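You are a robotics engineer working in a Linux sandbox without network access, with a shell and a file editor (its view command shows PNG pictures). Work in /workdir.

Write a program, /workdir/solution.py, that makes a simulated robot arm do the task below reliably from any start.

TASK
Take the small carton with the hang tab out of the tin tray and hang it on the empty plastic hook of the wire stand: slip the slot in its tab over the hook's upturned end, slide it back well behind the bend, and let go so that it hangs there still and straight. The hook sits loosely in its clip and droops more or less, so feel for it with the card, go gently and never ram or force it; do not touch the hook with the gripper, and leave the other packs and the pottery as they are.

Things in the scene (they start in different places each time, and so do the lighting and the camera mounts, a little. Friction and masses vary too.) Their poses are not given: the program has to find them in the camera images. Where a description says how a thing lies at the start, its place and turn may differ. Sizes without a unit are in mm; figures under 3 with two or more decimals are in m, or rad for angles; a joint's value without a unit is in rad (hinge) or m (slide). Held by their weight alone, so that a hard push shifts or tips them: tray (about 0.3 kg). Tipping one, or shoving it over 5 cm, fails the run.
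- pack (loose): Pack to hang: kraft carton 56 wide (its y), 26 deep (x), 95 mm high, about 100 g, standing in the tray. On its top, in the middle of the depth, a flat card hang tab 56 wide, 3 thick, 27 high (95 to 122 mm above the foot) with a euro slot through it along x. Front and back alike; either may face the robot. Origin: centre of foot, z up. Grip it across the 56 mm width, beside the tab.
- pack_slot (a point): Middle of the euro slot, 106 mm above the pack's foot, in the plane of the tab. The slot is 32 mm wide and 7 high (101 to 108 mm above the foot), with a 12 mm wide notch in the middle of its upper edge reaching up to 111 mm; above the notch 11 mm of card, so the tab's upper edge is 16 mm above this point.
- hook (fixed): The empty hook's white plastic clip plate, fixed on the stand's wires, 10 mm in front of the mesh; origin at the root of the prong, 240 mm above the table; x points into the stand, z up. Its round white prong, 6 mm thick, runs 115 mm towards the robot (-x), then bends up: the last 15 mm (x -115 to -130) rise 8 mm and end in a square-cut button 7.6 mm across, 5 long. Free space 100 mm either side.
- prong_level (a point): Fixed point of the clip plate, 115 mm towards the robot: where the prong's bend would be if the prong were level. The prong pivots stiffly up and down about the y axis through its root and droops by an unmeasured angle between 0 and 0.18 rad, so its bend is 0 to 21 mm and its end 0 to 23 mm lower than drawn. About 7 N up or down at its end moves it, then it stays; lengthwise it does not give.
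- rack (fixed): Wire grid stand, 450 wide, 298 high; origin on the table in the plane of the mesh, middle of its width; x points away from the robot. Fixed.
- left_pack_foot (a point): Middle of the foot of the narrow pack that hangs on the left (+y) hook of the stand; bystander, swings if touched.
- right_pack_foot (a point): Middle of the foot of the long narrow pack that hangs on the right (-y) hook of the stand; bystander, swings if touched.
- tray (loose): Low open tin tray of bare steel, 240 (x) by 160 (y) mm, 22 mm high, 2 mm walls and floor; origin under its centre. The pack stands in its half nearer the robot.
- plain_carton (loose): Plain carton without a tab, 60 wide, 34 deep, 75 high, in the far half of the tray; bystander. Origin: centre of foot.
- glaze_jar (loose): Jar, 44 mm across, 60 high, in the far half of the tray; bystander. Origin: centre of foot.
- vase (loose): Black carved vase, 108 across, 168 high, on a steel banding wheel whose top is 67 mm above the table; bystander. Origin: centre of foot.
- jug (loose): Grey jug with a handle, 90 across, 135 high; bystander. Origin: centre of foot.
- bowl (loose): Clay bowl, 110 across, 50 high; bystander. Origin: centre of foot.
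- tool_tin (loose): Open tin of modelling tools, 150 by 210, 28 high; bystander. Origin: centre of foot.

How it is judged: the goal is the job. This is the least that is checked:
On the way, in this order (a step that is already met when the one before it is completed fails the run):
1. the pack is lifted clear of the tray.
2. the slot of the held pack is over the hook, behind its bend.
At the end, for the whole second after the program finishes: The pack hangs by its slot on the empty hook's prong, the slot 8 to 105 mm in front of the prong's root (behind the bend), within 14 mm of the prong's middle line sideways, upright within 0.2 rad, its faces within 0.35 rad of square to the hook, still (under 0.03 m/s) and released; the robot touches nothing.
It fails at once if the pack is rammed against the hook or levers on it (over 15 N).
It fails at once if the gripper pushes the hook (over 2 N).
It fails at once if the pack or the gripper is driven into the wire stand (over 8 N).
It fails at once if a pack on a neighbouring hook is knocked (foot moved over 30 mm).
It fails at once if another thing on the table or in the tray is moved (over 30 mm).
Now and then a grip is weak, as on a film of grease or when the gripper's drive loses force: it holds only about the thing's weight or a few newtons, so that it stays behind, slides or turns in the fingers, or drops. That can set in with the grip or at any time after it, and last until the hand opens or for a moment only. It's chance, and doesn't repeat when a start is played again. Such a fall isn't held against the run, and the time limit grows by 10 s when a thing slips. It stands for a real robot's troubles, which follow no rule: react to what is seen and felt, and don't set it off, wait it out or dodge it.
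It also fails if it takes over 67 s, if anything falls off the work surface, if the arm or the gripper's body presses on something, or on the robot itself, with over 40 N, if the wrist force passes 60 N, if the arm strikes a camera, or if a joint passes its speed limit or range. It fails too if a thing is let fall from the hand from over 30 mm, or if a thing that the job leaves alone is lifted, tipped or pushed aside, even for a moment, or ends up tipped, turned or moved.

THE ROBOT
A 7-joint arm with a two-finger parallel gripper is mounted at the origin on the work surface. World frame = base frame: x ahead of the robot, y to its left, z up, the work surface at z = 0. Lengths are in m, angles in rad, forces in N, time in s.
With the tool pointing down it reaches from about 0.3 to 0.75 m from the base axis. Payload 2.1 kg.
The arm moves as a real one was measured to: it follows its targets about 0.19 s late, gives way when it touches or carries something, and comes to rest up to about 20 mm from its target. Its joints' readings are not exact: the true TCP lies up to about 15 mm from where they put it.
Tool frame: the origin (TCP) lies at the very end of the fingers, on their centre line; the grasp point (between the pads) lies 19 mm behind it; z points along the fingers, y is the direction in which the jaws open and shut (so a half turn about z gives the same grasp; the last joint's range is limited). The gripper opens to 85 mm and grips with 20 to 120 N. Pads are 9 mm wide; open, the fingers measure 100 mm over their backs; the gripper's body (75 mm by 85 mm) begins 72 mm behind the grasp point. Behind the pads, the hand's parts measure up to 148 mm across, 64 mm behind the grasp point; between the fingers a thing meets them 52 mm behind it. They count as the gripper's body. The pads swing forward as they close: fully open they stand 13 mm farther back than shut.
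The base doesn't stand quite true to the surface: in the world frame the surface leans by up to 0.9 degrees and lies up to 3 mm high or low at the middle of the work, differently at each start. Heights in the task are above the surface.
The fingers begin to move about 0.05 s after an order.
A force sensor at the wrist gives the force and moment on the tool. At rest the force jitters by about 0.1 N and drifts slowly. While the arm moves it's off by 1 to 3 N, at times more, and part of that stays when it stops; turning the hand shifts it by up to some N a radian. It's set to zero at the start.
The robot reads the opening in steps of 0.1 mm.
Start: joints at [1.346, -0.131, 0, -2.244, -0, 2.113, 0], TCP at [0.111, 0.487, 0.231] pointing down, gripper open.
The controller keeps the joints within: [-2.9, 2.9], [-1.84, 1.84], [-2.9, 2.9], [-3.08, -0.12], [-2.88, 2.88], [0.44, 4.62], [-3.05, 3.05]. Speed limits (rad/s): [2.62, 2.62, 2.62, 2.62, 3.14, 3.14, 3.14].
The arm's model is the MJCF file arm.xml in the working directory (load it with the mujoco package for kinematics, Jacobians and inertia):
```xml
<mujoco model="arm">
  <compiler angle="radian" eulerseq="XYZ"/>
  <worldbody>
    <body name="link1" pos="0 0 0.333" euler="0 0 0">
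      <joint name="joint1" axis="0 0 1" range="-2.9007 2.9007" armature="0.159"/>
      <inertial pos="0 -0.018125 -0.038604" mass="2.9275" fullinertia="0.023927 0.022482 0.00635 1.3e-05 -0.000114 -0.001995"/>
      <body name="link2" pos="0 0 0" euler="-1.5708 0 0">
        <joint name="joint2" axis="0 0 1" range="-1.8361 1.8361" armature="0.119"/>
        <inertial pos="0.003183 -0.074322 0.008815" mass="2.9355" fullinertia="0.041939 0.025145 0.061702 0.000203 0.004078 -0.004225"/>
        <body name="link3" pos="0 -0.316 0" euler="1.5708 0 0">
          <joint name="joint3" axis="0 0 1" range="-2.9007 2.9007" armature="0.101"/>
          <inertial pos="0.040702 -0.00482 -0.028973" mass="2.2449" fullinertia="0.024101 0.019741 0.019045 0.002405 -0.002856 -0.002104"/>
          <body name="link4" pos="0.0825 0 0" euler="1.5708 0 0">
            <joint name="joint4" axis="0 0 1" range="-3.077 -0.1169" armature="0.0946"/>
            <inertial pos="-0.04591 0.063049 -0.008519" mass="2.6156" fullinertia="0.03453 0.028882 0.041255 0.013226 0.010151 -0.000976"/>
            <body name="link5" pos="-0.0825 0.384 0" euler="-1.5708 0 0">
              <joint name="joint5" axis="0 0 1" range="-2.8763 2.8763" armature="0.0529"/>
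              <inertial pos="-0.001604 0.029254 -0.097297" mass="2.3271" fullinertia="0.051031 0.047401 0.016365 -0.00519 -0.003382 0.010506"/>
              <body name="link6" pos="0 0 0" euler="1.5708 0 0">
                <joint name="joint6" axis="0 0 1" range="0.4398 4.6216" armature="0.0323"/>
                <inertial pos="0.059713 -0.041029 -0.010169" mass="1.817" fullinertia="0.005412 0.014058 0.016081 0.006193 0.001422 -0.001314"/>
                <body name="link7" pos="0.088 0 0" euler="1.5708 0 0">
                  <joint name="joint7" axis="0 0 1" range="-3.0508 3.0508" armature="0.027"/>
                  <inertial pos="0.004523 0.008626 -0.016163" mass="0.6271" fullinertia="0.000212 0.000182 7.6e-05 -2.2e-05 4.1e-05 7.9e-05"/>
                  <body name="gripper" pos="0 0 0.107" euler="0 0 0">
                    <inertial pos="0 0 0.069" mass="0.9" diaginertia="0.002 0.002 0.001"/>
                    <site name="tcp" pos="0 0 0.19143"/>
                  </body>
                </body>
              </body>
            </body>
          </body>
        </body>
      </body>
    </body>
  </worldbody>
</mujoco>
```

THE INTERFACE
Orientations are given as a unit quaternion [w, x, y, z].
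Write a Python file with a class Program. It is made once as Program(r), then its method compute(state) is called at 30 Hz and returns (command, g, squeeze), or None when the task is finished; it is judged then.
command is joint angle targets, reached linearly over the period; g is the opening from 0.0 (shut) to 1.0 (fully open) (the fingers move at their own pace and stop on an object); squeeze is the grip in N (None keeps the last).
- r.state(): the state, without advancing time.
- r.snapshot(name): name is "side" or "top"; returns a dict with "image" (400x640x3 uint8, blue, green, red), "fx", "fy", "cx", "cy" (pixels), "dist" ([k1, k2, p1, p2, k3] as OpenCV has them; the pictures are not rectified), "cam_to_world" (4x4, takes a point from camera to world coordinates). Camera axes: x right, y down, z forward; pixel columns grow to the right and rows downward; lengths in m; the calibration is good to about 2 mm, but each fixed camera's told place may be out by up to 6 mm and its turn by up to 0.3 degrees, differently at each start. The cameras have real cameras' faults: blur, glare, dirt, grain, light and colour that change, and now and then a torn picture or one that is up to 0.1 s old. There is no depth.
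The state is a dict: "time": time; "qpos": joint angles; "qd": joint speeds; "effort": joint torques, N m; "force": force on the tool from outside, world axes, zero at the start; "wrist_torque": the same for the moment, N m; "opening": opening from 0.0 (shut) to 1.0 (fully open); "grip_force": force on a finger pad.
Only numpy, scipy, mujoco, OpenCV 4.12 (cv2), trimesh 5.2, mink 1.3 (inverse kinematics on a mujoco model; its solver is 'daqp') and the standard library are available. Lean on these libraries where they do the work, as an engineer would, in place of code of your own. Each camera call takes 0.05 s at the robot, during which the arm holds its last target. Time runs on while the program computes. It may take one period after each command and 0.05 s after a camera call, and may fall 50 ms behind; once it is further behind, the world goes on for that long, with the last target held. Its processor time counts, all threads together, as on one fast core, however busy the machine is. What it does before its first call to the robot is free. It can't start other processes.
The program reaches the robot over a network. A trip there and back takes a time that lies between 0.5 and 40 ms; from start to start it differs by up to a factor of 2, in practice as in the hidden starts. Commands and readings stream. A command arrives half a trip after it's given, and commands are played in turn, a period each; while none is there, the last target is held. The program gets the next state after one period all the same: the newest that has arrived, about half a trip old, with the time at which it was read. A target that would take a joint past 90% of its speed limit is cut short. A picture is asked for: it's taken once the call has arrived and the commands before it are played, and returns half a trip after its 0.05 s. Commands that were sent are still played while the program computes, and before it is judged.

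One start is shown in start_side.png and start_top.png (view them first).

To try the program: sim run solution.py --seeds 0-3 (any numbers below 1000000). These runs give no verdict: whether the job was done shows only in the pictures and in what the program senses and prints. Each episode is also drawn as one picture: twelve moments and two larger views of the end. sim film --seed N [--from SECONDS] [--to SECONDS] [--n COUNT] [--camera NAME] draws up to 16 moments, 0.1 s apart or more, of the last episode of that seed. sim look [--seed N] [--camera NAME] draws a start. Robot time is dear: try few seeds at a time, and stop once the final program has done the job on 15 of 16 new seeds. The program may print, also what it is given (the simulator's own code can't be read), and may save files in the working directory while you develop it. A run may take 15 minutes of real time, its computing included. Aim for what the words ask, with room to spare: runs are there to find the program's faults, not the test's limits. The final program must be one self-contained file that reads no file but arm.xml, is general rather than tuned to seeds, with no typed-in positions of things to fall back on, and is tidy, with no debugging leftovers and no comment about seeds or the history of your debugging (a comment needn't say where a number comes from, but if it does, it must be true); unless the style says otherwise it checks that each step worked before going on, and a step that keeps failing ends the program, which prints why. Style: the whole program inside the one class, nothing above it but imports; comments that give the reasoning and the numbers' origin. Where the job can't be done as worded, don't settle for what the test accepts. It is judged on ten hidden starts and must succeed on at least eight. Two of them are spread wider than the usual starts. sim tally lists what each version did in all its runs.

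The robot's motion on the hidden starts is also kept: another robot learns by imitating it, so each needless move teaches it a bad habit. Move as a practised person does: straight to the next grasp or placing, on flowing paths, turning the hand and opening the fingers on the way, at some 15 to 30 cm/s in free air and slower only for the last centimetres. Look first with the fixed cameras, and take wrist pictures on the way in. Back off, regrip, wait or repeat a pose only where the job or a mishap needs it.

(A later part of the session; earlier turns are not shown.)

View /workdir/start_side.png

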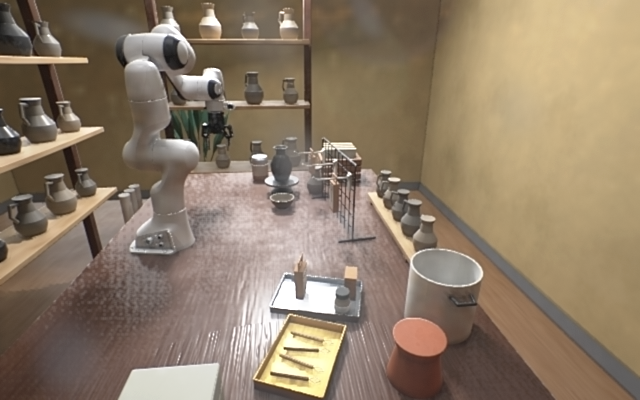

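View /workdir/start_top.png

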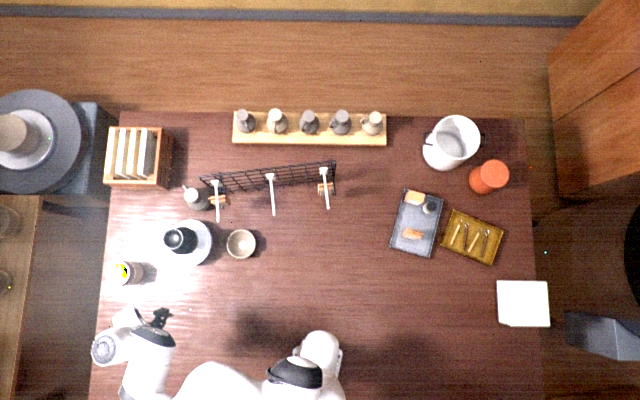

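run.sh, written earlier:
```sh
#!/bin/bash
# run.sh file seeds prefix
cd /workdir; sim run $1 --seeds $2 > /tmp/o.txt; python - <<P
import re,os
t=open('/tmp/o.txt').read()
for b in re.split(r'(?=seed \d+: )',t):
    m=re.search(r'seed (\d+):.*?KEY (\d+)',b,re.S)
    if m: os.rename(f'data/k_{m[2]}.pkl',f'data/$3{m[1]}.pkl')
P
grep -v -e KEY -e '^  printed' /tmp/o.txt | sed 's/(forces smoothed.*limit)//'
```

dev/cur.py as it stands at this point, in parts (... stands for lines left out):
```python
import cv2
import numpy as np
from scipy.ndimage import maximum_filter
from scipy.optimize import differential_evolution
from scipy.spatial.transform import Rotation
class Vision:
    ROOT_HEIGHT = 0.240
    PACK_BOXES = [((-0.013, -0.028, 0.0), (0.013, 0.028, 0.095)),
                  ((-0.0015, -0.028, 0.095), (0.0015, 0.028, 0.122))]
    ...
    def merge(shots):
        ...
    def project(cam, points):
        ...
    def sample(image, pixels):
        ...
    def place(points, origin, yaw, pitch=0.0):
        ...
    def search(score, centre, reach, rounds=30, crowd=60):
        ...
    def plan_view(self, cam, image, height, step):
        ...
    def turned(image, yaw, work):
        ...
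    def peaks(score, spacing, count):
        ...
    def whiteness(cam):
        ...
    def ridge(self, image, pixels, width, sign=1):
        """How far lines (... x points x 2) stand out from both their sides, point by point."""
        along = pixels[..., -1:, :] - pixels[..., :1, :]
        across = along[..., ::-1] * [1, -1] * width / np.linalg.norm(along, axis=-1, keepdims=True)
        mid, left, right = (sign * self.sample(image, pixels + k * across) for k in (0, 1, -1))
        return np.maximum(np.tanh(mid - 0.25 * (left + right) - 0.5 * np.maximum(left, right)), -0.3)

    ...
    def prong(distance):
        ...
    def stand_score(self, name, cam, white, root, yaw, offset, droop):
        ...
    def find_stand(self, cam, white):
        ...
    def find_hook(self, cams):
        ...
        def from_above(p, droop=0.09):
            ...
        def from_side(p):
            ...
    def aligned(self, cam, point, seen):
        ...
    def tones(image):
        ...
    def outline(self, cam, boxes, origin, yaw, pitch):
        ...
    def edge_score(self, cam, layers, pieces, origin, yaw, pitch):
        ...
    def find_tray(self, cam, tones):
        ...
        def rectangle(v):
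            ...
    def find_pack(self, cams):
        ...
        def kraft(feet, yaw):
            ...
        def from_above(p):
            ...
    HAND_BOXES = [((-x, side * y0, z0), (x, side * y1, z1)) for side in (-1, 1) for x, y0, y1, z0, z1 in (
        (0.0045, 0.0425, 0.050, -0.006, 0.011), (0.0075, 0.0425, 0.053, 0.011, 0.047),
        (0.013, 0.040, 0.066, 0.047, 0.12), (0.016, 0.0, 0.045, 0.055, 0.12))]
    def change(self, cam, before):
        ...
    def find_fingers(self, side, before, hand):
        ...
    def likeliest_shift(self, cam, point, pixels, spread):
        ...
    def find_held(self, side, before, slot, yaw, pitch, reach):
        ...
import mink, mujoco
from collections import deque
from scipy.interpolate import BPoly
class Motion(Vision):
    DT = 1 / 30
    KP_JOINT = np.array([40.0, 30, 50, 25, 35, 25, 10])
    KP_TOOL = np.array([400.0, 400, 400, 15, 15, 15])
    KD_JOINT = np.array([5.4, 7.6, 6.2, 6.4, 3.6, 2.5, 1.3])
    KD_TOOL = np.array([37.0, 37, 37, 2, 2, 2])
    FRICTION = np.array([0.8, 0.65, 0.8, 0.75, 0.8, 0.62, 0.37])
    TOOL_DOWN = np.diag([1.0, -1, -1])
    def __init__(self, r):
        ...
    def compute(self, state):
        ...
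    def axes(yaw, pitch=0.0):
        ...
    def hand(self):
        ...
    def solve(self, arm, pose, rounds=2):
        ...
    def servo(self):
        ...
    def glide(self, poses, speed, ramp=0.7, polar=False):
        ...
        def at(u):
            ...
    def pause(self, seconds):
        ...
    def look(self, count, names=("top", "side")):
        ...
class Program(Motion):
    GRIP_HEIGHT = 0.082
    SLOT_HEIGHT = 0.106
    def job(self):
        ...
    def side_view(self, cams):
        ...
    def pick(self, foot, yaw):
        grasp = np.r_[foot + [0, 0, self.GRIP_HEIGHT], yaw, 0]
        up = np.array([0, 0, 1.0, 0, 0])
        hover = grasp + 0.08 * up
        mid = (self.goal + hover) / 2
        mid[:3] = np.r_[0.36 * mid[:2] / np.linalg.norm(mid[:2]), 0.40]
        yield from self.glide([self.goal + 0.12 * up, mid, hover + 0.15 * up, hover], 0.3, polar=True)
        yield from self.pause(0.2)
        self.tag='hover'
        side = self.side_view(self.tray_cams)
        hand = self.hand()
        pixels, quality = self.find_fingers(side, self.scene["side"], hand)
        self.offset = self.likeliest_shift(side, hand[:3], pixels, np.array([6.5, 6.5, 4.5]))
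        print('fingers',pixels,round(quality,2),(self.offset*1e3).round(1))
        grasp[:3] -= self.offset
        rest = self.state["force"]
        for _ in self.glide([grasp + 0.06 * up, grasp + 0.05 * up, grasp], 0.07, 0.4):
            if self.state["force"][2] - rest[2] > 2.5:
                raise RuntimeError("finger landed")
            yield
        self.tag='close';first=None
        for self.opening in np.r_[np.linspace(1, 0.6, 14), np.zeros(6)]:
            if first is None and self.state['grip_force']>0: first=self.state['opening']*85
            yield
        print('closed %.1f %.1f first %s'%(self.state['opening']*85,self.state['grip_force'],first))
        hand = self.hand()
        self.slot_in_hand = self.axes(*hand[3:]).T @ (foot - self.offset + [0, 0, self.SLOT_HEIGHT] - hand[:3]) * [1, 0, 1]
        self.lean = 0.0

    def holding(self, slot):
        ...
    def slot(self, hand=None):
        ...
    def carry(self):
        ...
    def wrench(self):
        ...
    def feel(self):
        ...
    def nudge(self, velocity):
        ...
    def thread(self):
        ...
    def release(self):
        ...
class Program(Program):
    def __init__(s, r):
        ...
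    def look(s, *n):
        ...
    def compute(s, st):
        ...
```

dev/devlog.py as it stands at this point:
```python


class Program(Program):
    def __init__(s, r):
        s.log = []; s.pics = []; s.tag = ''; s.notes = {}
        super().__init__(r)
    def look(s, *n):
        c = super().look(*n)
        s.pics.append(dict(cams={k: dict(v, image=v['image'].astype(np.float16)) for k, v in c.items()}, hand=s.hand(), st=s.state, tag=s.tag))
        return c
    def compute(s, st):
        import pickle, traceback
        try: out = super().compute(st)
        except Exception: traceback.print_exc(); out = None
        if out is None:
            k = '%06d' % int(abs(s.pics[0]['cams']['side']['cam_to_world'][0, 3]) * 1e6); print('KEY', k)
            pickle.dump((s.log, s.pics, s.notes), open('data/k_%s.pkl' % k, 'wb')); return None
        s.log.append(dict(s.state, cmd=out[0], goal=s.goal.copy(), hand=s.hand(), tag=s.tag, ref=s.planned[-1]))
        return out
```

```bash
cd /workdir; cat > solution.py <<'E'
from collections import deque

import cv2
import mink
import mujoco
import numpy as np
from scipy.interpolate import BPoly
from scipy.optimize import differential_evolution
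from scipy.spatial.transform import Rotation


class Program:
    """Takes the pack out of the tray and hangs it on the empty hook.

    The cameras and the joint readings are each several mm out, while the hook's button clears the
    slot's notch by about 1 mm. So the fixed cameras find the pack and the hook, the side camera then
    compares the fingers with the pack and the held pack with the hook, and the rest is done by
    feel: the wrist moment tells where the button touches the card, and the card slides up the
    button until its slot drops over it.

    Steps that move are generators, yielding once per control period. A hand pose is
    (x, y, z, yaw, pitch) of the grasp point; at pitch 0 the fingers point straight down.
    """

    DT = 1 / 30
    UP = np.array([0, 0, 1.0, 0, 0])
    TOOL_DOWN = np.diag([1.0, -1, -1])

    # From the task's description.
    ROOT_HEIGHT = 0.240
    SLOT_HEIGHT = 0.106
    TRAY_FLOOR = 0.002
    TCP_TO_GRASP = 0.019
    RAMP_SLOPE = 8 / 15
    PACK_BOXES = np.array([[(-0.013, -0.028, 0.0), (0.013, 0.028, 0.095)],
                           [(-0.0015, -0.028, 0.095), (0.0015, 0.028, 0.122)]])

    # Gripped 82 mm above its foot, the tab's edge stays 12 mm short of the palm (52 mm behind the
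    # grasp point) and the pack's weight hangs below the pads.
    GRIP_HEIGHT = 0.082
    SQUEEZE = 80.0

    # Measured in the cameras' pictures: the neighbouring hooks and the ten uprights across the
    # stand, and the open fingers as boxes about the grasp point (half x, y from, y to, z from, z to).
    NEIGHBOURS = (-0.185, 0.185)
    UPRIGHTS = np.linspace(-0.222, 0.222, 10)
    FINGER_PARTS = ((0.0045, 0.0425, 0.050, -0.006, 0.011), (0.0075, 0.0425, 0.053, 0.011, 0.047),
                    (0.013, 0.040, 0.066, 0.047, 0.12), (0.016, 0.0, 0.045, 0.055, 0.12))

    # Fitted to logged motion: the arm's servo is a spring and damper in the joints plus one at the
    # flange, against dry friction, and carries 3.6 N (0.4 N m about the flange) more than it allows for.
    JOINT_STIFFNESS = np.array([40.0, 30, 50, 25, 35, 25, 10])
    FLANGE_STIFFNESS = np.array([400.0, 400, 400, 15, 15, 15])
    JOINT_DAMPING = np.array([5.4, 7.6, 6.2, 6.4, 3.6, 2.5, 1.3])
    FLANGE_DAMPING = np.array([37.0, 37, 37, 2, 2, 2])
    FRICTION = np.array([0.8, 0.65, 0.8, 0.75, 0.8, 0.62, 0.37])
    EXTRA_WEIGHT, EXTRA_MOMENT = 3.6, 0.4
    # Logged touches show the wrist moment to be taken about link 7's origin, this far behind the grasp point.
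    SENSOR_TO_GRASP = 0.2794

    def __init__(self, r):
        self.r = r
        self.model = mujoco.MjModel.from_xml_path("arm.xml")
        self.data = mujoco.MjData(self.model)
        self.arm = mink.Configuration(self.model)
        self.tool_task = mink.FrameTask("tcp", "site", position_cost=1.0, orientation_cost=0.3)
        self.posture_task = mink.PostureTask(self.model, cost=[0, 0, 0.004, 0, 0.002, 0, 0])
        self.limits = [mink.ConfigurationLimit(self.model, min_distance_from_limits=0.08)]
        self.state = r.state()
        self.arm.update(self.state["qpos"])
        self.planned = deque([self.arm.q] * 4, maxlen=4)
        self.torque_bias = np.zeros(7)
        self.goal = self.hand()
        self.last_step = np.zeros(5)
        self.opening = 1.0
        self.steps = self.job()

    def compute(self, state):
        self.state = state
        before = self.goal
        try:
            next(self.steps)
        except StopIteration:
            return None
        except RuntimeError as reason:
            print("Stopped:", reason)
            return None
        self.last_step = self.goal - before
        return self.servo(), float(self.opening), self.SQUEEZE

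    # ------------------------------------------------------------------ the job

    def job(self):
        self.scene = self.look(4, ("top", "side"))
        self.find_pack()
        self.find_hook()
        yield from self.pick(self.foot, self.pack_yaw)
        for _ in range(4):
            if (yield from self.carry()) and (yield from self.hang()):
                yield from self.release()
                return
            if self.has_pack():
                print("The grip is not to be trusted: setting the pack down to grip it again.")
                yield from self.regrip()
            if not self.has_pack():
                print("The pack is not in the hand: looking for it.")
                yield from self.fetch_dropped()
        raise RuntimeError("the pack could not be hung in four grips")

    def has_pack(self):
        """The 56 mm carton reads as 53 to 55 mm between the pads."""
        return 0.048 < 0.085 * self.state["opening"] < 0.062

    def grip_is_firm(self):
        return self.has_pack() and self.state["grip_force"] > 0.6 * self.SQUEEZE

    def pick(self, foot, yaw):
        """Grip the standing pack from above, across its width."""
        self.grasp = yield from self.reach(np.r_[foot + [0, 0, self.GRIP_HEIGHT], yaw, 0.0])
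        yield from self.close()

    def reach(self, grasp):
        """Bring the open fingers round the pack; returns the grasp pose as the joints measure it."""
        self.opening = 1.0
        hover = grasp + 0.08 * self.UP
        path = [hover + 0.05 * self.UP, hover]
        if np.linalg.norm((hover - self.goal)[:2]) > 0.2:
            # A long swing bows inwards and upwards, clear of the vase and the hooks (0.25 m high).
            middle = (self.goal + hover) / 2
            middle[:3] = np.r_[0.36 * middle[:2] / np.linalg.norm(middle[:2]), 0.40]
            path = [self.goal + max(0.36 - self.goal[2], 0) * self.UP, middle, hover + 0.15 * self.UP, hover]
        yield from self.glide(path, 0.3, polar=True)
        yield from self.pause(0.2)
        self.offset = self.find_fingers()
        grasp = grasp - np.r_[self.offset, 0, 0]

        # The side camera cannot tell sideways from up, so a finger may still land on the pack.
        for attempt in range(3):
            rest = self.wrench()
            path = [grasp + 0.06 * self.UP, grasp + 0.05 * self.UP, grasp] if attempt == 0 else [grasp]
            if (yield from self.guarded(self.glide(path, 0.07, 0.4), lambda: (self.wrench() - rest)[2] < 3.0, brake=0)):
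                return grasp
            yield from self.pause(0.1)
            axes = self.axes(grasp[3])
            force, moment = (self.wrench() - rest).reshape(2, 3) @ axes
            finger = np.sign(moment[0] - self.SENSOR_TO_GRASP * force[1])
            shift = np.r_[0.011 * finger * axes[:, 1], 0, 0]
            print("A finger landed on the pack: moving over.")
            grasp, self.offset = grasp + shift, self.offset - shift[:3]
            clear = np.r_[self.goal[:2], self.hand()[2] + 0.012, self.goal[3:]]
            yield from self.glide([clear, clear + shift], 0.07, 0.3)
        raise RuntimeError("the fingers keep landing on the pack")

    def close(self):
        """Slowly up to the carton's width, so that a pad slides the pack over instead of knocking it."""
        for self.opening in np.r_[np.linspace(1, 0.6, 14), np.zeros(7)]:
            yield

    def open(self):
        for self.opening in np.r_[np.linspace(0.62, 1, 10), np.ones(3)]:
            yield

    def carry(self):
        """From the tray to 32 mm in front of the hook's tip; False if the grip fails on the way."""
        if not self.grip_is_firm():
            return False
        self.lean = 0.0
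        # Straight up past the tab's height first, so that a pack which stays behind is not pulled
        # over; then along the stand, well in front of the neighbouring hook.
        x, y, _ = self.slot()
        path = [self.goal + 0.10 * self.UP, self.goal + 0.13 * self.UP, self.holding([min(x, -0.13), y, -0.01]),
                self.holding([-0.10, -0.05, -0.008]), self.holding([-0.032, 0, -0.008])]
        return (yield from self.guarded(self.glide(path, 0.27), self.grip_is_firm))

    def hang(self):
        """Thread the slot over the hook and slide it back; False if the pack needs a new grip."""
        aim, sideways = np.zeros(3), [0.0, 0.004, -0.004, 0.0]
        for attempt in range(4):
            yield from self.pause(0.2)
            if not self.grip_is_firm():
                return False
            shift, self.lean = self.find_held(turned=attempt > 0)
            # The camera's own error stays under 16 mm and 0.15 rad; more than that is a slip.
            if shift is None or abs(self.lean) > 0.15 or shift[2] < -0.02:
                return False
            self.offset, self.lean = self.offset + shift, 0.0

            trouble = yield from self.thread(aim, sideways[0])
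            if trouble is None:
                return True
            print("Threading failed:", trouble)
            yield from self.slide(-0.030)
            if trouble == "weak grip":
                if self.has_pack():
                    _, self.lean = self.find_held(turned=True)
                return False
            if trouble == "card too low":
                aim[2] += 0.011
            elif trouble == "card too high":
                aim[2] -= 0.011
            else:
                aim[2] -= 0.003
                sideways.pop(0)
            aim[1] = self.slot()[1]
        raise RuntimeError("the slot would not go over the hook in four tries")

    def thread(self, aim, sideways):
        """One try, from in front of the hook to hanging on it; returns None or what went wrong."""
        trouble = (yield from self.touch(aim)) or (yield from self.find_slot(sideways))
        if trouble:
            self.catch = self.slot()
            return trouble
        # 62 mm from the button leaves the slot some 50 mm behind the bend and 65 mm from the root,
        # and the gripper's body 35 mm from the mesh.
        if not (yield from self.slide(0.062)):
            return "jammed"
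        # Only a threaded card is held up by the prong (the notch has 4 mm of play around it).
        start = self.slot()[2]
        while self.feel()[0][2] < 0.9:
            if self.slot()[2] < start - 0.008:
                return "card too low"
            self.nudge([0, 0, -0.008])
            yield

    def touch(self, aim):
        """Creep forward until the card meets the button."""
        # The button's lower rim leads, 1.8 mm beyond and 3.4 mm below the tip's middle. It is aimed at
        # the top of the notch: from 10 mm above or below that, sliding the card up still finds the slot.
        target = aim + [-0.0033, 0, -0.0084]
        readings, speed = [], 0.0
        while self.grip_is_firm():
            # The sensor's zero wanders with motion, so it is taken from the last moments in free air.
            readings.append(self.wrench())
            self.rest = np.mean(readings[-24:-4] or readings, axis=0)
            if len(readings) > 8 and self.feel()[0][0] < -0.6:
                return None
            gap = target - self.slot(self.goal)
            if gap[0] < -0.014:
                return "card too low"
            speed = min(speed + 0.004, np.clip(0.012 + 2 * (gap[0] - 0.008), 0.012, 0.04))
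            self.nudge(np.r_[speed, 4 * gap[1:]])
            yield
        return "weak grip"

    def find_slot(self, sideways):
        """Press with 2 N, centre the button on the card, and rise until the slot's floor catches under it."""
        start = self.slot()
        total = weight = 0.0
        for _ in range(180):
            force, moment, lever = self.feel()
            slot, goal = self.slot(), self.slot(self.goal)
            entered = slot[0] - start[0]
            # Sliding on the button drags with 0.4 times the push; a pull beyond that is the catch.
            if force[2] - 0.5 * force[0] < -0.9:
                self.catch, self.goal = slot, self.holding(slot)
                return None
            # The button is through after 4.5 mm; a card that still resists is turning in the fingers.
            if not self.grip_is_firm() or (entered > 0.0055 and force[0] < -0.45):
                return "weak grip"
            if slot[2] - start[2] > 0.021:
                return "card too high"
            # A point contact's moment is square to its lever, which gives the button's place across
            # the card: to 2 mm in one reading, to under 1 mm once the weight has reached 1.5.
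            total += moment[1] * (moment[1] * slot[1] - moment @ lever)
            weight += moment[1] ** 2
            off = total / weight + sideways - goal[1] if weight > 1.5 else 0.0
            centred = (weight > 1.5 and abs(off) < 0.003) or entered > 0.004
            self.nudge([0.003 * (force[0] + 2.2) * (entered < 0.006), np.clip(3 * off, -0.012, 0.012), 0.008 * centred])
            yield
        return "jammed"

    def slide(self, distance):
        """Follow the prong to a distance from the catch (negative: back off it), giving way to every force."""
        direction = np.sign(distance)
        best, stalled = -np.inf, 0
        while stalled < 40:
            force = self.feel()[0]
            gone = self.slot(self.goal)[0] - self.catch[0]
            left = direction * (distance - gone)
            if left < 0:
                return True
            progress = direction * self.slot()[0]
            best, stalled = (progress, 0) if progress > best + 0.001 else (best, stalled + 1)
            # Slowly over the button and the 14.5 mm of ramp behind it, and again at the end.
            pace = np.clip(0.015 + 1.5 * (abs(gone - 0.006) - 0.006), 0.015, min(0.045, 0.015 + 1.6 * left))
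            speed = direction * pace * np.clip(1 + direction * force[0] / 3, -0.3, 1)
            slope = np.tan(self.droop - np.arctan(self.RAMP_SLOPE) * (gone < 0.0145)) * (gone > -0.002)
            self.nudge([speed, 0.003 * force[1], slope * speed + 0.004 * force[2]])
            yield
        if direction < 0:
            raise RuntimeError("the pack is stuck on the hook")
        return False

    def release(self):
        """Let go, draw the hand up and back, and look whether the pack stayed."""
        slot = self.slot()
        self.goal = self.holding(slot)
        yield from self.open()
        away = self.goal + np.r_[self.frame @ [-0.05, 0, 0.10], 0, 0]
        yield from self.glide([self.goal + 0.07 * self.UP, away], 0.15, 0.5)
        yield from self.pause(0.2)
        if not self.sees_hanging(slot):
            raise RuntimeError("the prong took the pack's weight, but the side camera does not see it hanging")
        print("The pack hangs on the hook.")

    # ------------------------------------------------------------------ mishaps

    def set_down(self, pose, via):
        """Lower the pack until it stands; it may have slid up to 45 mm down in the fingers."""
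        above = pose + 0.05 * self.UP
        if self.goal[2] > above[2]:
            if not (yield from self.guarded(self.glide([*via, above], 0.25), self.has_pack)):
                return
            yield from self.pause(0.1)
        rest = self.wrench()
        yield from self.guarded(self.glide([pose - 0.004 * self.UP], 0.04, 0.4),
                                lambda: (self.wrench() - rest)[2] < 3.0, brake=0)
        self.goal = np.r_[self.goal[:2], self.hand()[2], self.goal[3:]]

    def regrip(self):
        """Stand the pack where it was taken from, open the hand and close it again."""
        self.offset = self.grasp_offset
        via = [self.grasp + 0.13 * self.UP]
        if np.linalg.norm((self.goal - self.grasp)[:2]) > 0.05:
            here, there = self.slot(), self.slot(self.grasp)
            via = [self.holding([min(here[0], -0.11), here[1], 0]), self.holding([min(there[0], -0.13), there[1], 0])] + via
        yield from self.set_down(self.grasp - [0, 0, 0, 0, self.lean], via)
        if self.has_pack():
            yield from self.open()
            yield from self.glide([self.grasp], 0.07, 0.4)
            yield from self.close()

    def fetch_dropped(self):
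        """Move out of the cameras' way, find the pack, stand it up if it lies, and grip it again."""
        self.opening, self.lean = 1.0, 0.0
        lost = self.goal[:3]
        bearing = np.arctan2(lost[1], lost[0])
        inward, aside = ([0.36 * np.cos(a), 0.36 * np.sin(a), 0.34, a / 2, 0] for a in (bearing, bearing + 0.9))
        yield from self.glide([np.r_[lost[:2], 0.30, self.goal[3:]], inward, aside], 0.3, polar=True)
        yield from self.pause(0.2)
        foot, yaw, pitch = self.find_dropped(lost)
        if pitch > 0.5:
            foot, yaw = yield from self.stand_up(foot, yaw, pitch)
        yield from self.pick(foot, yaw)

    def stand_up(self, foot, yaw, pitch):
        raise RuntimeError("todo")

    def find_dropped(self, lost):
        self.look(3, ("top", "side"))
        raise RuntimeError("todo")

    # ------------------------------------------------------------------ the held pack and the sense of touch

    def slot(self, hand=None):
        """The held pack's slot in the hook's frame (origin at the tip, x into the stand)."""
        hand = self.hand() if hand is None else hand
        slot = hand[:3] + self.offset + (self.SLOT_HEIGHT - self.GRIP_HEIGHT) * self.axes(*hand[3:])[:, 2]
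        return self.frame.T @ (slot - self.tip)

    def holding(self, slot):
        """The hand pose that holds the pack square to the hook with its slot there."""
        grasp = self.tip + self.frame @ slot - self.offset - [0, 0, self.SLOT_HEIGHT - self.GRIP_HEIGHT]
        return np.r_[grasp, self.hook_yaw, 0.0]

    def nudge(self, velocity):
        self.goal = self.goal + np.r_[self.frame @ velocity * self.DT, 0, 0]

    def wrench(self):
        return np.r_[self.state["force"], self.state["wrist_torque"]]

    def feel(self):
        """Force on the slot, its moment and its lever from the sensor, in the hook's frame.

        Across the lever the force is taken from the moment, which is about five times less noisy."""
        force, moment = (self.wrench() - self.rest).reshape(2, 3) @ self.frame
        length = self.SENSOR_TO_GRASP - (self.SLOT_HEIGHT - self.GRIP_HEIGHT)
        down = -self.frame.T @ self.hand_axes()[:, 2]
        return np.cross(moment, down) / length + down * (down @ force), moment, length * down

    # ------------------------------------------------------------------ moving

    @staticmethod
    def axes(yaw, pitch=0.0):
        return Rotation.from_euler("ZY", [yaw, pitch]).as_matrix()

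    def hand_axes(self):
        self.data.qpos[:] = self.state["qpos"]
        mujoco.mj_kinematics(self.model, self.data)
        return self.data.site("tcp").xmat.reshape(3, 3) @ self.TOOL_DOWN

    def hand(self):
        """The hand pose by the joint readings; adding self.offset gives its place in the cameras."""
        axes = self.hand_axes()
        return np.r_[self.data.site("tcp").xpos + self.TCP_TO_GRASP * axes[:, 2],
                     np.arctan2(-axes[0, 1], axes[1, 1]), np.arctan2(-axes[2, 0], axes[2, 2])]

    def solve(self):
        """Joint angles for the goal; the spare joint drifts slowly towards an upright elbow."""
        axes = self.axes(*self.goal[3:])
        self.tool_task.set_target(mink.SE3.from_rotation_and_translation(
            mink.SO3.from_matrix(axes @ self.TOOL_DOWN), self.goal[:3] - self.TCP_TO_GRASP * axes[:, 2]))
        for _ in range(2):
            self.posture_task.set_target(0.99 * self.arm.q)
            step = mink.solve_ik(self.arm, [self.tool_task, self.posture_task], 1.0, "daqp", 1e-5, limits=self.limits)
            # At most 1.8 rad/s, under 70 % of the slowest joint's limit.
            self.arm.integrate_inplace(step, min(1.0, 0.03 / (abs(step).max() + 1e-9)))
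        return self.arm.q

    def servo(self):
        """Joint targets that lead the plan by what the arm's soft servo needs to follow it within 1 mm."""
        q, past = self.solve(), self.planned
        speed = (q - past[-1]) / self.DT
        acceleration = np.clip((q - 2 * past[-1] + past[-2]) / self.DT ** 2, -3, 3)
        error = 0.6 * past[-3] + 0.4 * past[-4] - self.state["qpos"]  # readings trail commands by 3.4 periods
        past.append(q)

        jacobian, torque = np.zeros((6, 7)), np.zeros(7)
        self.data.qpos[:] = q
        mujoco.mj_forward(self.model, self.data)
        mujoco.mj_mulM(self.model, self.data, torque, acceleration)
        flange = self.data.body("gripper")
        mujoco.mj_jacBody(self.model, self.data, jacobian[:3], jacobian[3:], flange.id)
        stiffness = np.diag(self.JOINT_STIFFNESS) + jacobian.T * self.FLANGE_STIFFNESS @ jacobian
        damping = np.diag(self.JOINT_DAMPING) + jacobian.T * self.FLANGE_DAMPING @ jacobian
        load = np.r_[0, 0, self.EXTRA_WEIGHT, np.cross(flange.xmat.reshape(3, 3)[:, 2], [0, 0, self.EXTRA_MOMENT])]

        # Just under the friction is fed forward; a bounded integral does the rest, and cannot wind up
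        # into a hard push. The gains were tuned on a model of the fitted servo.
        self.torque_bias = np.clip(self.torque_bias + 1.5 * self.DT * stiffness @ error, -1.5 * self.FRICTION, 1.5 * self.FRICTION)
        friction = 0.9 * self.FRICTION * np.clip((speed + 4 * error) / 0.008, -1, 1)
        torque += damping @ speed + jacobian.T @ load + friction + self.torque_bias
        return np.clip(q + 0.4 * error + np.linalg.solve(stiffness, torque), *(self.model.jnt_range + [0.02, -0.02]).T)

    def glide(self, poses, speed, ramp=0.7, polar=False):
        """A Bezier curve from the goal, shaped by the poses, at an even speed with soft ends."""
        knots = np.array([self.goal, *poses])
        if polar:
            knots[:, :2] = np.c_[np.hypot(knots[:, 0], knots[:, 1]), np.arctan2(knots[:, 1], knots[:, 0])]
        curve = BPoly(knots[:, None], [0, 1])

        def at(u):
            p = curve(u)
            return np.c_[p[:, 0] * np.cos(p[:, 1]), p[:, 0] * np.sin(p[:, 1]), p[:, 2:]] if polar else p

        u = np.linspace(0, 1, 1000)
        # A radian of turn counts as 0.2 m of travel.
        arc = np.r_[0, np.cumsum(np.linalg.norm(np.diff(at(u), axis=0) * [1, 1, 1, 0.2, 0.2], axis=1) + 1e-9)]
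        pace = np.convolve(np.ones(max(1, round(arc[-1] / speed / self.DT))), np.hanning(round(ramp / self.DT) + 2)[1:-1])
        for self.goal in at(np.interp(np.cumsum(pace) / pace.sum() * arc[-1], arc, u)):
            yield

    def guarded(self, motion, all_well, brake=8):
        """Run a motion while all is well; otherwise stop within brake periods and return False."""
        for _ in motion:
            yield
            if not all_well():
                step = self.last_step
                for share in np.linspace(1, 0, brake + 1)[1:]:
                    self.goal = self.goal + share * step
                    yield
                return False
        return True

    def pause(self, seconds):
        for _ in range(round(seconds / self.DT)):
            yield

    # ------------------------------------------------------------------ pictures and models

    def look(self, count, names):
        """One clean picture per camera: leaving out each pixel's extremes drops torn frames and thins the grain."""
        shots = [[self.r.snapshot(name) for name in names] for _ in range(count)]
        self.state = self.r.state()
        self.planned.extend([self.planned[-1]] * 4)
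        cams = {}
        for name, frames in zip(names, zip(*shots)):
            stack = np.array([frame["image"] for frame in frames])
            image = (stack.sum(0, dtype=np.float32) - stack.min(0) - stack.max(0)) / (count - 2)
            cams[name] = dict(frames[0], image=image, tones=self.tones(image))
        return cams

    def look_again(self, aligned):
        """A new picture with an aligned camera's calibration, and its change since the first look."""
        name = "top" if aligned is self.scene["top"] else "side"
        new = self.look(3, (name,))[name]
        change = new["tones"] - aligned["tones"]
        change -= np.median(change[::8, ::8], axis=(0, 1))  # the light's flicker
        return dict(aligned, image=new["image"], tones=new["tones"], change=change,
                    moved=np.tanh(np.linalg.norm(change, axis=2) / 0.5))

    def aligned(self, cam, point, seen):
        """The camera with its centre shifted so that a point found from above falls where it was seen."""
        du, dv = self.project(cam, seen) - self.project(cam, point)
        return dict(cam, cx=cam["cx"] + du, cy=cam["cy"] + dv)

    @staticmethod
    def tones(image):
        """Lightness, red against blue and purple against green, on a scale that evens out glare and shade."""
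        b, g, r = cv2.split(np.log(image + 20) - 0.25 * np.log(275 - image))
        return cv2.merge([(b + g + r) / 3, 1.5 * (r - b), 1.5 * (r + b - 2 * g)])

    @staticmethod
    def whiteness(cam):
        """Blue shows white plastic best on the red table and is the last colour to burn out;
        dividing by the local spread makes faint and strong detail count alike."""
        blue = cam["image"][..., 0] - 30 * np.log(260 - cam["image"][..., 0])
        detail = blue - cv2.GaussianBlur(blue, (0, 0), 6)
        return detail / (np.sqrt(cv2.GaussianBlur(detail ** 2, (0, 0), 10)) + 2)

    @staticmethod
    def project(cam, points):
        """Pixels of world points in any array shape, without the Jacobians that slow cv2.projectPoints."""
        pose = cam["cam_to_world"].astype(np.float32)
        p = (np.asarray(points, np.float32) - pose[:3, 3]) @ pose[:3, :3]
        x, y = p[..., 0] / p[..., 2], p[..., 1] / p[..., 2]
        k1, k2, p1, p2, k3, fx, fy, cx, cy = map(float, [*cam["dist"], cam["fx"], cam["fy"], cam["cx"], cam["cy"]])
        r = x * x + y * y
        radial = 1 + r * (k1 + r * (k2 + r * k3))
        return np.stack([fx * (x * radial + 2 * p1 * x * y + p2 * (r + 2 * x * x)) + cx,
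                         fy * (y * radial + 2 * p2 * x * y + p1 * (r + 2 * y * y)) + cy], -1)

    @staticmethod
    def sample(image, pixels):
        flat = np.ascontiguousarray(pixels, np.float32).reshape(len(pixels), -1, 2)
        values = cv2.remap(image, flat, None, cv2.INTER_CUBIC, borderMode=cv2.BORDER_REPLICATE)
        return values.reshape(pixels.shape[:-1] + image.shape[2:])

    @staticmethod
    def place(points, origin, yaw, pitch=0.0):
        """A model's k points at n poses: n x k x 3."""
        origin = np.atleast_2d(origin)
        angles = np.stack(np.broadcast_arrays(yaw, pitch, origin[:, 0])[:2], -1)
        return np.asarray(points) @ Rotation.from_euler("ZY", angles).as_matrix().transpose(0, 2, 1) + origin[:, None]

    @staticmethod
    def grid(*axes):
        return np.stack(np.meshgrid(*axes, indexing="ij"), -1).reshape(-1, len(axes))

    @staticmethod
    def search(score, centre, reach, rounds, crowd):
        """The best parameters within centre +- reach, and their score; score takes n x parameters."""
        centre, reach = np.asarray(centre, float), np.asarray(reach, float)
        best = differential_evolution(lambda p: -score(p.T), list(zip(centre - reach, centre + reach)),
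                                      popsize=crowd // len(centre), maxiter=rounds, tol=0, mutation=(0.4, 0.9),
                                      recombination=0.9, polish=False, vectorized=True, updating="deferred", rng=0)
        return best.x, -best.fun

    def plan_view(self, cam, image, height, step):
        """The table in front of the robot on a level plane (rows along x), and each pixel's world point."""
        world = np.dstack(np.broadcast_arrays(np.arange(0.2, 0.9, step)[:, None], np.arange(-0.7, 0.7, step), height))
        return self.sample(image, self.project(cam, world)), world

    @staticmethod
    def best_match(views, world, yaws, match):
        """Turn plan views to each yaw and score every place with match; the best score, its place and yaw."""
        size = views[0].shape[::-1]
        best = (-np.inf,)
        for yaw in yaws:
            turn = cv2.getRotationMatrix2D((size[0] / 2, size[1] / 2), -np.degrees(yaw), 1)
            score = match(*(cv2.warpAffine(view, turn, size, borderMode=cv2.BORDER_REPLICATE) for view in views))
            _, top, _, at = cv2.minMaxLoc(score)
            if top > best[0]:
                col, row = np.clip(cv2.invertAffineTransform(turn) @ [*at, 1], 0, np.subtract(size, 1))
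                best = (top, world[round(row), round(col)], yaw)
        return best

    def ridge(self, image, pixels, width, sign=1):
        """How far lines (... x points x 2) stand out from both their sides, point by point."""
        along = pixels[..., -1:, :] - pixels[..., :1, :]
        across = along[..., ::-1] * [width, -width] / np.linalg.norm(along, axis=-1, keepdims=True)
        mid, left, right = (sign * self.sample(image, pixels + k * across) for k in (0, 1, -1))
        return np.maximum(np.tanh(mid - 0.25 * (left + right) - 0.5 * np.maximum(left, right)), -0.3)

    def outline(self, cam, foot, yaw, pitch):
        """The pack's edges that a camera sees, in pieces of about 20 mm: pieces x 4 points x 3."""
        eye = self.axes(yaw, pitch).T @ (cam["cam_to_world"][:3, 3] - foot)
        pieces = []
        for box in self.PACK_BOXES:
            facing = np.array([eye < box[0], eye > box[1]])
            for axis, i, j in np.ndindex(3, 2, 2):
                a, b = (axis + 1) % 3, (axis + 2) % 3
                count = 4 * round((box[1, axis] - box[0, axis]) / 0.02)
                if count and (facing[i, a] or facing[j, b]):
                    line = np.empty((count, 3))
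                    line[:, axis] = np.linspace(*box[:, axis], 2 * count + 1)[1::2]
                    line[:, a], line[:, b] = box[i, a], box[j, b]
                    pieces.append(line.reshape(-1, 4, 3))
        return np.concatenate(pieces)

    def edge_score(self, cam, pieces, foot, yaw, pitch, weights=1.0):
        """How well the picture's edges lie on the outline, 0 to 1, for n poses.

        In a later picture an edge counts only if the change shows it too, which removes the background."""
        pixels = self.project(cam, self.place(pieces.reshape(-1, 3), foot, yaw, pitch)).reshape(-1, len(pieces), 4, 2)
        along = pixels[:, :, -1:] - pixels[:, :, :1]
        length = np.linalg.norm(along, axis=-1, keepdims=True) + 1e-6
        across = along[..., ::-1] * np.float32([0.7, -0.7]) / length
        step = np.min([np.linalg.norm((self.sample(cam[layer], pixels + across) - self.sample(cam[layer], pixels - across)).mean(2), axis=-1)
                       for layer in ("tones", "change") if layer in cam], axis=0)
        weights = weights * length[..., 0, 0].mean(0)
        return step / (step + 0.25) @ weights / weights.sum()

    # ------------------------------------------------------------------ finding things

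    def find_tray(self):
        """The tray is the 240 x 160 mm rectangle that is lighter and less red than the table all round."""
        top = self.scene["top"]
        view, world = self.plan_view(top, 0.3 * top["tones"][..., 0] - top["tones"][..., 1], 0.015, 0.005)

        def walls(steel):
            score = 0
            for axis, half, other in ((0, 24, 16), (1, 16, 24)):
                strip = cv2.blur(steel, (other, 3) if axis == 0 else (3, other))
                for end in (-1, 1):
                    step = np.roll(strip, end * (half - 3), axis) - np.roll(strip, end * (half + 3), axis)
                    step /= abs(step) + 0.2
                    score = score + np.roll(step, other // 2, 1 - axis) + np.roll(step, -other // 2, 1 - axis)
            return score / 8

        quality, centre, yaw = self.best_match([view], world, np.arange(-0.84, 0.85, 0.07), walls)
        if quality < 0.45:
            raise RuntimeError("the tray is not to be seen")
        return np.r_[centre[:2], self.TRAY_FLOOR], yaw

    def find_pack(self):
        """The kraft patch in the tray's near half; its turn from the side, its place from above."""
        top, side = self.scene["top"], self.scene["side"]
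        warmth = np.ascontiguousarray(top["tones"][..., 1])
        lid = self.grid([-0.009, 0, 0.009], np.linspace(-0.024, 0.024, 5), [0.095])
        rim = np.r_[self.grid([-0.024, 0.024], np.linspace(-0.024, 0.024, 5), [0.095]),
                    self.grid([-0.009, 0.009], [-0.042, 0.042], [0.095])]

        def kraft(feet, yaw):
            inside, outside = (self.sample(warmth, self.project(top, self.place(p, feet, yaw))).mean(1) for p in (lid, rim))
            return inside - outside

        guesses = self.grid(np.arange(-0.10, 0.011, 0.004), np.arange(-0.06, 0.061, 0.004), np.arange(-1.05, 1.06, 0.15))
        feet = self.place(guesses * [1, 1, 0], *self.find_tray())[0]
        scores = kraft(feet, guesses[:, 2])
        foot, yaw, contrast = feet[scores.argmax()], guesses[scores.argmax(), 2], max(scores.max(), 0.01)

        # The first reach covers the two cameras' disagreement and the patch's parallax.
        fit = [0, 0, yaw]
        for reach, rounds, crowd in (([0.024, 0.032, 0.45], 30, 120), ([0.004, 0.004, 0.08], 12, 45)):
            pieces = self.outline(side, foot, fit[2], 0)
            fit, quality = self.search(lambda p: self.edge_score(side, pieces, foot + p[:, [0, 0, 1]] * [1, 0, 1], p[:, 2], 0)
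                                       + 0.1 * kraft(foot, p[:, 2]) / contrast, fit, reach, rounds, crowd)
        if quality < 0.4:
            raise RuntimeError("the pack is not to be seen in the tray")
        seen, yaw = foot + [fit[0], 0, fit[1]], fit[2]
        pieces = self.outline(top, foot, yaw, 0)
        self.foot, _ = self.search(lambda p: self.edge_score(top, pieces, p, yaw, 0) + 0.2 * kraft(p, yaw) / contrast,
                                   foot, [0.010, 0.012, 1e-6], 15, 45)
        self.pack_yaw = yaw
        self.tray_side = self.aligned(side, self.foot + [0, 0, 0.07], seen + [0, 0, 0.07])

    def prong(self, distance):
        """The middle line of a level prong, at distances in front of its root."""
        distance = np.asarray(distance)
        return np.c_[-distance, 0 * distance, np.maximum(distance - 0.115, 0) * self.RAMP_SLOPE]

    def stand_score(self, name, white, root, yaw, offset, droop):
        """How well the stand matches a picture, for n poses of the empty hook (offset from the stand's middle)."""
        cam = self.scene[name]
        line = self.prong(np.r_[np.linspace(0.012, 0.128, 30), 0.134, 0.138])
        weights = np.r_[np.ones(30), -1, -1] / 30  # the last two points lie beyond the tip
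        across = self.place([[0.0, 1, 0]], 0 * root, yaw)[:, 0]
        middle = root - across * np.reshape(offset, (-1, 1))
        roots = [root] + [middle + y * across for y in self.NEIGHBOURS]
        prongs = np.stack([self.place(line, r, yaw, -d) for r, d in zip(roots, (droop, 0.0, 0.0))], 1)
        score = self.ridge(white, self.project(cam, prongs), 2.2 if name == "top" else 1.6) @ weights @ [1.0, 0.7, 0.7]
        if name == "top":
            wires = self.place(self.grid([0.010], self.UPRIGHTS, np.linspace(-0.17, 0.04, 8)), middle, yaw)
            return score + 2.5 * self.ridge(white, self.project(cam, wires.reshape(-1, 10, 8, 3)), 2.0, -1).mean(axis=(1, 2))
        plates = np.stack([self.place(self.grid([0.003], [0], np.linspace(-0.045, 0.005, 8)), r, yaw) for r in roots], 1)
        return score + 0.8 * self.ridge(white, self.project(cam, plates), 3.5).mean(axis=(1, 2))

    def find_stand(self, white):
        """The stand's middle, at the hooks' roots: three bright prongs in front of ten dark uprights."""
        top, step = self.scene["top"], 0.002
        bright, dark = (np.tanh(np.maximum(v - 0.5 * (np.roll(v, 2, 1) + np.roll(v, -2, 1)), -0.3)) for v in (white, -white))
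        prongs, world = self.plan_view(top, bright, self.ROOT_HEIGHT, step)
        # An upright falls on the same spot of the plan at every height.
        wires = np.mean([self.plan_view(top, dark, z, 2 * step)[0] for z in np.linspace(0.08, 0.28, 6)], 0)

        def match(prongs, wires):
            prong = cv2.blur(prongs, (1, 62), anchor=(0, 61))
            return (cv2.dilate(prong, np.ones((1, 85))) + 0.7 * sum(np.roll(prong, round(y / step), 1) for y in self.NEIGHBOURS)
                    + 0.3 * np.roll(sum(np.roll(wires, round(y / step), 1) for y in self.UPRIGHTS), -5, 0))

        return self.best_match([prongs, cv2.resize(wires, prongs.shape[::-1])], world, np.arange(-0.48, 0.49, 0.04), match)[1:]

    def find_hook(self):
        """The empty hook's place and turn from above, its droop from the side."""
        white = {name: self.whiteness(cam) for name, cam in self.scene.items()}

        def from_above(p, droop=0.09):
            return self.stand_score("top", white["top"], np.c_[p[:, :2], np.full(len(p), self.ROOT_HEIGHT)], p[:, 2], p[:, 3], droop)

        # The empty hook has 100 mm free on either side, so it is within 85 mm of the middle.
        middle, yaw = self.find_stand(white["top"])
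        offsets = np.arange(-0.085, 0.086, 0.001)
        guesses = np.c_[self.place(self.grid([0], offsets, [0]), middle, yaw)[0, :, :2], np.full(len(offsets), yaw), offsets]
        pose, above = self.search(from_above, guesses[from_above(guesses).argmax()], [0.018, 0.006, 0.04, 0.006], 25, 60)

        root = np.r_[pose[:2], self.ROOT_HEIGHT]
        (dx, dz, self.droop), beside = self.search(
            lambda p: self.stand_score("side", white["side"], root + p[:, [0, 0, 1]] * [1, 0, 1], pose[2], pose[3], p[:, 2]),
            [0, 0, 0.09], [0.026, 0.022, 0.10], 25, 120)
        if above + beside < 2.6:  # true fits score 4 to 6, clutter about 2
            raise RuntimeError("the empty hook is not to be seen")
        seen = root + [dx, 0, dz]

        pose, _ = self.search(lambda p: from_above(p, self.droop), pose, [0.005, 0.003, 0.015, 0.003], 15, 48)
        root, self.hook_yaw = np.r_[pose[:2], self.ROOT_HEIGHT], pose[2]
        self.frame = self.axes(self.hook_yaw)
        self.tip = self.place(self.prong([0.130]), root, self.hook_yaw, -self.droop)[0, 0]
        self.hook_side = self.aligned(self.scene["side"], root, seen)

    def find_fingers(self):
        """How far the open fingers stand, in the side camera, from where the joints put them."""
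        side = self.look_again(self.tray_side)
        hand = self.hand()
        zoom, reach, size = 4, 12 * 4, np.array([90, 70])
        corner = self.project(side, hand[:3]).astype(int) - [45, 40]
        shape = np.zeros(zoom * size[::-1], np.uint8)
        for x, y0, y1, z0, z1 in self.FINGER_PARTS:
            for finger in (-1, 1):
                box = self.place(self.grid([-x, x], [finger * y0, finger * y1], [z0, z1]), hand[:3], *hand[3:])[0]
                pixels = (self.project(side, box) - corner + 0.5) * zoom - 0.5
                cv2.fillConvexPoly(shape, cv2.convexHull(np.int32(16 * pixels)), 255, cv2.LINE_AA, 4)
        moved = cv2.getRectSubPix(side["moved"], tuple(size), tuple(corner + (size - 1) / 2))
        moved = cv2.resize(moved, shape.shape[::-1], interpolation=cv2.INTER_CUBIC)
        # Outlines are matched rather than areas, so that the fingertips count and shadows do not.
        shape, moved = (v[5 * zoom:] - cv2.GaussianBlur(v, (0, 0), 10)[5 * zoom:]
                        for v in (cv2.GaussianBlur(np.float32(shape), (0, 0), 2), moved))
        _, quality, _, at = cv2.minMaxLoc(cv2.matchTemplate(moved, shape[reach:-reach, reach:-reach], cv2.TM_CCOEFF_NORMED))
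        if quality < 0.3:
            print("The fingers are not to be seen: going by the joints and by touch.")
            return np.zeros(3)
        # Of all shifts that explain these pixels take the likeliest: errors are larger sideways,
        # where the top camera's add to the arm's, than in height.
        spread = np.array([6.5, 6.5, 4.5])
        slope = (self.project(side, hand[:3] + 0.01 * np.eye(3)) - self.project(side, hand[:3])).T / 0.01
        return spread * (np.linalg.pinv(slope * spread) @ (np.array(at) - reach) / zoom)

    def find_held(self, turned):
        """How far the held pack is from where it is believed to be (None if unseen), and how it leans."""
        side = self.look_again(self.hook_side)
        grasp = self.hand()[:3] + self.offset
        pieces = self.outline(side, grasp - [0, 0, self.GRIP_HEIGHT], self.hook_yaw, 0)
        # The fingers hide the upper part, and the foot's edges are what tells the height.
        height = pieces[..., 2].mean(1)
        weights = np.select([height < 0.001, height < 0.065], [3.0, 1.0], 0.25)
        pieces = pieces - [0, 0, self.GRIP_HEIGHT]
        plane = self.frame[:, [0, 2]]
        fit, quality = self.search(lambda p: self.edge_score(side, pieces, grasp + p[:, :2] @ plane.T, self.hook_yaw, p[:, 2], weights),
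                                   [0, -0.012, 0], [0.022, 0.030, 1.0 if turned else 0.2], 35, 180 if turned else 120)
        # A small lean is the fit's noise, so the shift is read off the well seen lower carton, 50 mm below the pads.
        shift = plane @ (fit[:2] - [0.05 * np.sin(fit[2]), 0])
        return (shift, fit[2]) if quality > 0.3 else (None, 0.0)

    def sees_hanging(self, slot):
        """Whether the picture has changed where the carton should hang; the neighbour may hide its lower part."""
        side = self.look_again(self.hook_side)
        carton = self.place(self.grid([-0.006, 0, 0.006], [-0.028], np.linspace(-0.06, -0.015, 8)), self.tip + self.frame @ slot, self.hook_yaw)
        return self.sample(side["moved"], self.project(side, carton)).mean() > 0.3
E
python - <<'E'
s=open('solution.py').read()
s=s.replace("""self.GRIP_HEIGHT], yaw, 0.0])
""","""self.GRIP_HEIGHT], yaw, 0.0])
        self.grasp_offset, self.lean = self.offset, 0.0
""").replace("""            return False
        self.lean = 0.0
""","""            return False
""").replace("""            yield from self.glide([self.grasp], 0.07, 0.4)
""","""            self.lean = 0.0
            yield from self.glide([self.grasp], 0.07, 0.4)
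""")
open('solution.py','w').write(s)
E
cat > dev/devlog.py <<'E'


class Program(Program):
    def __init__(s, r):
        s.log = []; s.pics = []; s.tag = ''; s.notes = {}; s.q_ = []
        super().__init__(r)
    def say(s, *a):
        print('%.1f' % s.state['time'], *[np.round(x, 2) if isinstance(x, (np.ndarray, float, np.floating)) else x for x in a])
    def look(s, *n):
        c = super().look(*n)
        keep = lambda v: {k: (x.astype(np.float16) if k == 'image' else x) for k, x in v.items() if k != 'tones'}
        s.pics.append(dict(cams={k: keep(v) for k, v in c.items()}, hand=s.hand(), st=s.state, tag=s.tag, offset=getattr(s, 'offset', None)))
        return c
    def search(s, *a):
        o = super().search(*a); s.q_.append(round(float(o[1]), 2)); return o
    def find_hook(s):
        super().find_hook(); s.say('tip', s.tip * 1e3, s.hook_yaw, s.droop, 'pack', s.foot[:2] * 1e3, s.pack_yaw, s.q_)
    def find_fingers(s):
        o = super().find_fingers(); s.say('fingers', o * 1e3); return o
    def find_held(s, turned):
        o = super().find_held(turned); s.say('held', None if o[0] is None else o[0] * 1e3, o[1], s.q_[-1]); return o
    def sees_hanging(s, slot):
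        o = super().sees_hanging(slot); s.notes['hung'] = slot; return o
    def close(s):
        first = None
        for _ in super().close():
            if first is None and s.state['grip_force'] > 0: first = s.state['opening'] * 85
            yield
        s.say('closed', s.state['opening'] * 85, s.state['grip_force'], 'first', first)
    def find_slot(s, y):
        s.tag = 'press'; a = s.slot(); o = yield from super().find_slot(y); s.say('touch', a * 1e3, 'moved', (s.slot() - a) * 1e3, o); return o
    def slide(s, d):
        s.tag = 'slide'; pk = np.zeros(3); g = super().slide(d)
        try:
            while True: next(g); pk = np.maximum(pk, abs(s.feel()[0])); yield
        except StopIteration as e:
            s.say('slid', (s.slot() - s.catch) * 1e3, pk, e.value, 'grip', s.state['grip_force']); return e.value
    def compute(s, st):
        import pickle, traceback
        try: out = super().compute(st)
        except Exception: traceback.print_exc(); out = None
        if out is None:
            k = '%06d' % int(abs(s.pics[0]['cams']['side']['cam_to_world'][0, 3]) * 1e6); print('KEY', k)
            s.notes.update({k: v for k, v in vars(s).items() if k in ('tip', 'hook_yaw', 'droop', 'foot', 'pack_yaw')})
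            pickle.dump((s.log, s.pics, s.notes), open('data/k_%s.pkl' % k, 'wb')); return None
        s.log.append(dict(s.state, cmd=out[0], goal=s.goal.copy(), hand=s.hand(), tag=s.tag, ref=s.planned[-1]))
        return out
E
cat solution.py dev/devlog.py > dev/cur.py; dev/run.sh dev/cur.py 4-11 c
```

```text
seed 4: ran (21.42 s, 0.94 s of it while the program computed)
  peaks : {'wrist_N': 5.93, 'joint_speed': 0.34}
    0.5 tip [541.38 193.46 223.74] -0.11 0.19 pack [ 501.45 -205.52] -0.21 [0.65, 0.65, 0.8, 2.98, 1.93, 2.98]
    5.5 fingers [-7.38 -2.39 -2.85]
    7.8 closed 53.71 83.3 first 67.11
    10.7 held [-8.2   0.92  0.83] 0.04 0.68
    14.7 touch [-8.89 -0.47 -8.31] moved [ 4.53 -4.56 13.96] None
    17.3 slid [61.    0.09  2.04] [0.49 0.71 1.94] True grip 83.86
    The pack hangs on the hook.
seed 5: ran (20.17 s, 0.78 s of it while the program computed)
  peaks : {'wrist_N': 5.29, 'joint_speed': 0.24}
    0.5 tip [530.71 183.98 227.65] 0.03 0.16 pack [ 447.69 -181.74] -0.58 [0.69, 0.69, 0.75, 3.68, 1.65, 3.7]
    5.4 fingers [-9.46  6.24  5.76]
    7.7 closed 53.5 83.76 first 66.4
    10.6 held [ 2.73  0.08 -9.5 ] 0.02 0.5
    13.9 touch [-0.49 -0.   -8.38] moved [4.   4.67 5.14] None
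    16.5 slid [60.99  0.41  0.89] [1.01 0.38 1.91] True grip 84.24
    The pack hangs on the hook.
seed 6: ran (22.02 s, 0.8 s of it while the program computed)
  peaks : {'wrist_N': 4.78, 'joint_speed': 0.32}
    0.5 tip [502.16  29.82 236.31] 0.09 0.09 pack [ 463.04 -373.48] -0.22 [0.66, 0.66, 0.8, 2.42, 2.33, 2.41]
    6.0 fingers [-1.88 12.7  10.28]
    8.4 closed 53.81 83.69 first 72.39
    11.4 held [-9.37 -0.85 -4.31] 0.0 0.7
    15.5 touch [-1.31 -0.03 -8.4 ] moved [ 4.91 12.65  4.81] None
    18.1 slid [61.33 -0.33 -2.58] [0.61 1.46 2.65] True grip 84.51
    The pack hangs on the hook.
seed 7: ran (19.87 s, 0.82 s of it while the program computed)
  peaks : {'wrist_N': 6.09, 'joint_speed': 0.32}
    0.5 tip [528.83 248.72 225.8 ] 0.02 0.17 pack [ 458.87 -166.56] 0.3 [0.65, 0.65, 0.84, 2.77, 1.96, 2.79]
    5.2 fingers [-3.29 -0.23 -0.52]
    7.4 closed 53.4 83.82 first 66.4
    10.4 held [-6.08 -0.11 -9.64] 0.01 0.56
    13.9 touch [-2.41 -0.23 -8.41] moved [ 4.51 -0.66  7.32] None
    16.4 slid [61.13  0.16  1.72] [1.2  0.97 3.03] True grip 84.51
    The pack hangs on the hook.
seed 8: ran (21.62 s, 0.82 s of it while the program computed)
  peaks : {'wrist_N': 5.38, 'joint_speed': 0.35}
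    0.5 tip [554.84 150.5  229.83] 0.0 0.14 pack [ 518.46 -348.97] -0.06 [0.66, 0.66, 0.79, 2.9, 2.12, 2.9]
    6.0 fingers [-2.41  3.18  2.3 ]
    8.3 closed 53.6 83.75 first 61.93
    11.6 held [-6.84 -0.02 -1.56] 0.06 0.62
    15.0 touch [-3.05 -0.05 -8.41] moved [4.82 1.59 8.17] None
    17.5 slid [60.58  0.72  0.57] [0.88 0.32 2.08] True grip 84.27
    The pack hangs on the hook.
seed 9: ran (20.97 s, 0.82 s of it while the program computed)
  peaks : {'wrist_N': 5.54, 'joint_speed': 0.32}
    0.5 tip [580.63 114.64 247.03] -0.09 0.01 pack [ 510.56 -267.18] 0.32 [0.6, 0.6, 0.6, 3.05, 1.97, 3.05]
    5.7 fingers [4.58 1.9  2.07]
    7.9 closed 53.6 83.71 first 56.65
    10.9 held [-5.09  0.44  1.35] 0.06 0.42
    14.6 touch [-0.88 -0.23 -8.36] moved [ 5.17 -4.67  8.84] None
    17.1 slid [60.84  0.47 -8.88] [1.15 0.18 1.73] True grip 84.01
    The pack hangs on the hook.
seed 10: ran (22.47 s, 0.79 s of it while the program computed)
  peaks : {'wrist_N': 5.52, 'joint_speed': 0.33}
    0.5 tip [543.17 175.06 235.05] -0.12 0.1 pack [ 482.61 -237.46] -0.1 [0.62, 0.6, 0.82, 2.63, 1.75, 2.63]
    5.5 fingers [-5.66  5.74  4.83]
    7.8 closed 53.71 83.85 first 55.94
    10.9 held [ 0.07 -0.01 -3.13] 0.02 0.68
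    14.1 touch [ 3.64 -0.28 -9.51] moved [ 2.57  0.01 -0.93] None
    16.7 slid [ 6.054e+01 -6.000e-02 -4.830e+00] [1.55 0.22 3.56] True grip 84.72
    Threading failed: card too low
    Stopped: the pack is stuck on the hook
seed 11: ran (2.02 s, 0.24 s of it while the program computed)
  peaks : {'wrist_N': 0.05, 'joint_speed': 0.0}
    Stopped: the pack is not to be seen in the tray
seed 4 drawn, picture: /workdir/pics/film_35_4.png
seed 5 drawn, picture: /workdir/pics/film_35_5.png
seed 6 drawn, picture: /workdir/pics/film_35_6.png
seed 7 drawn, picture: /workdir/pics/film_35_7.png
seed 8 drawn, picture: /workdir/pics/film_35_8.png
seed 9 drawn, picture: /workdir/pics/film_35_9.png
seed 10 drawn, picture: /workdir/pics/film_35_10.png
8 run
```

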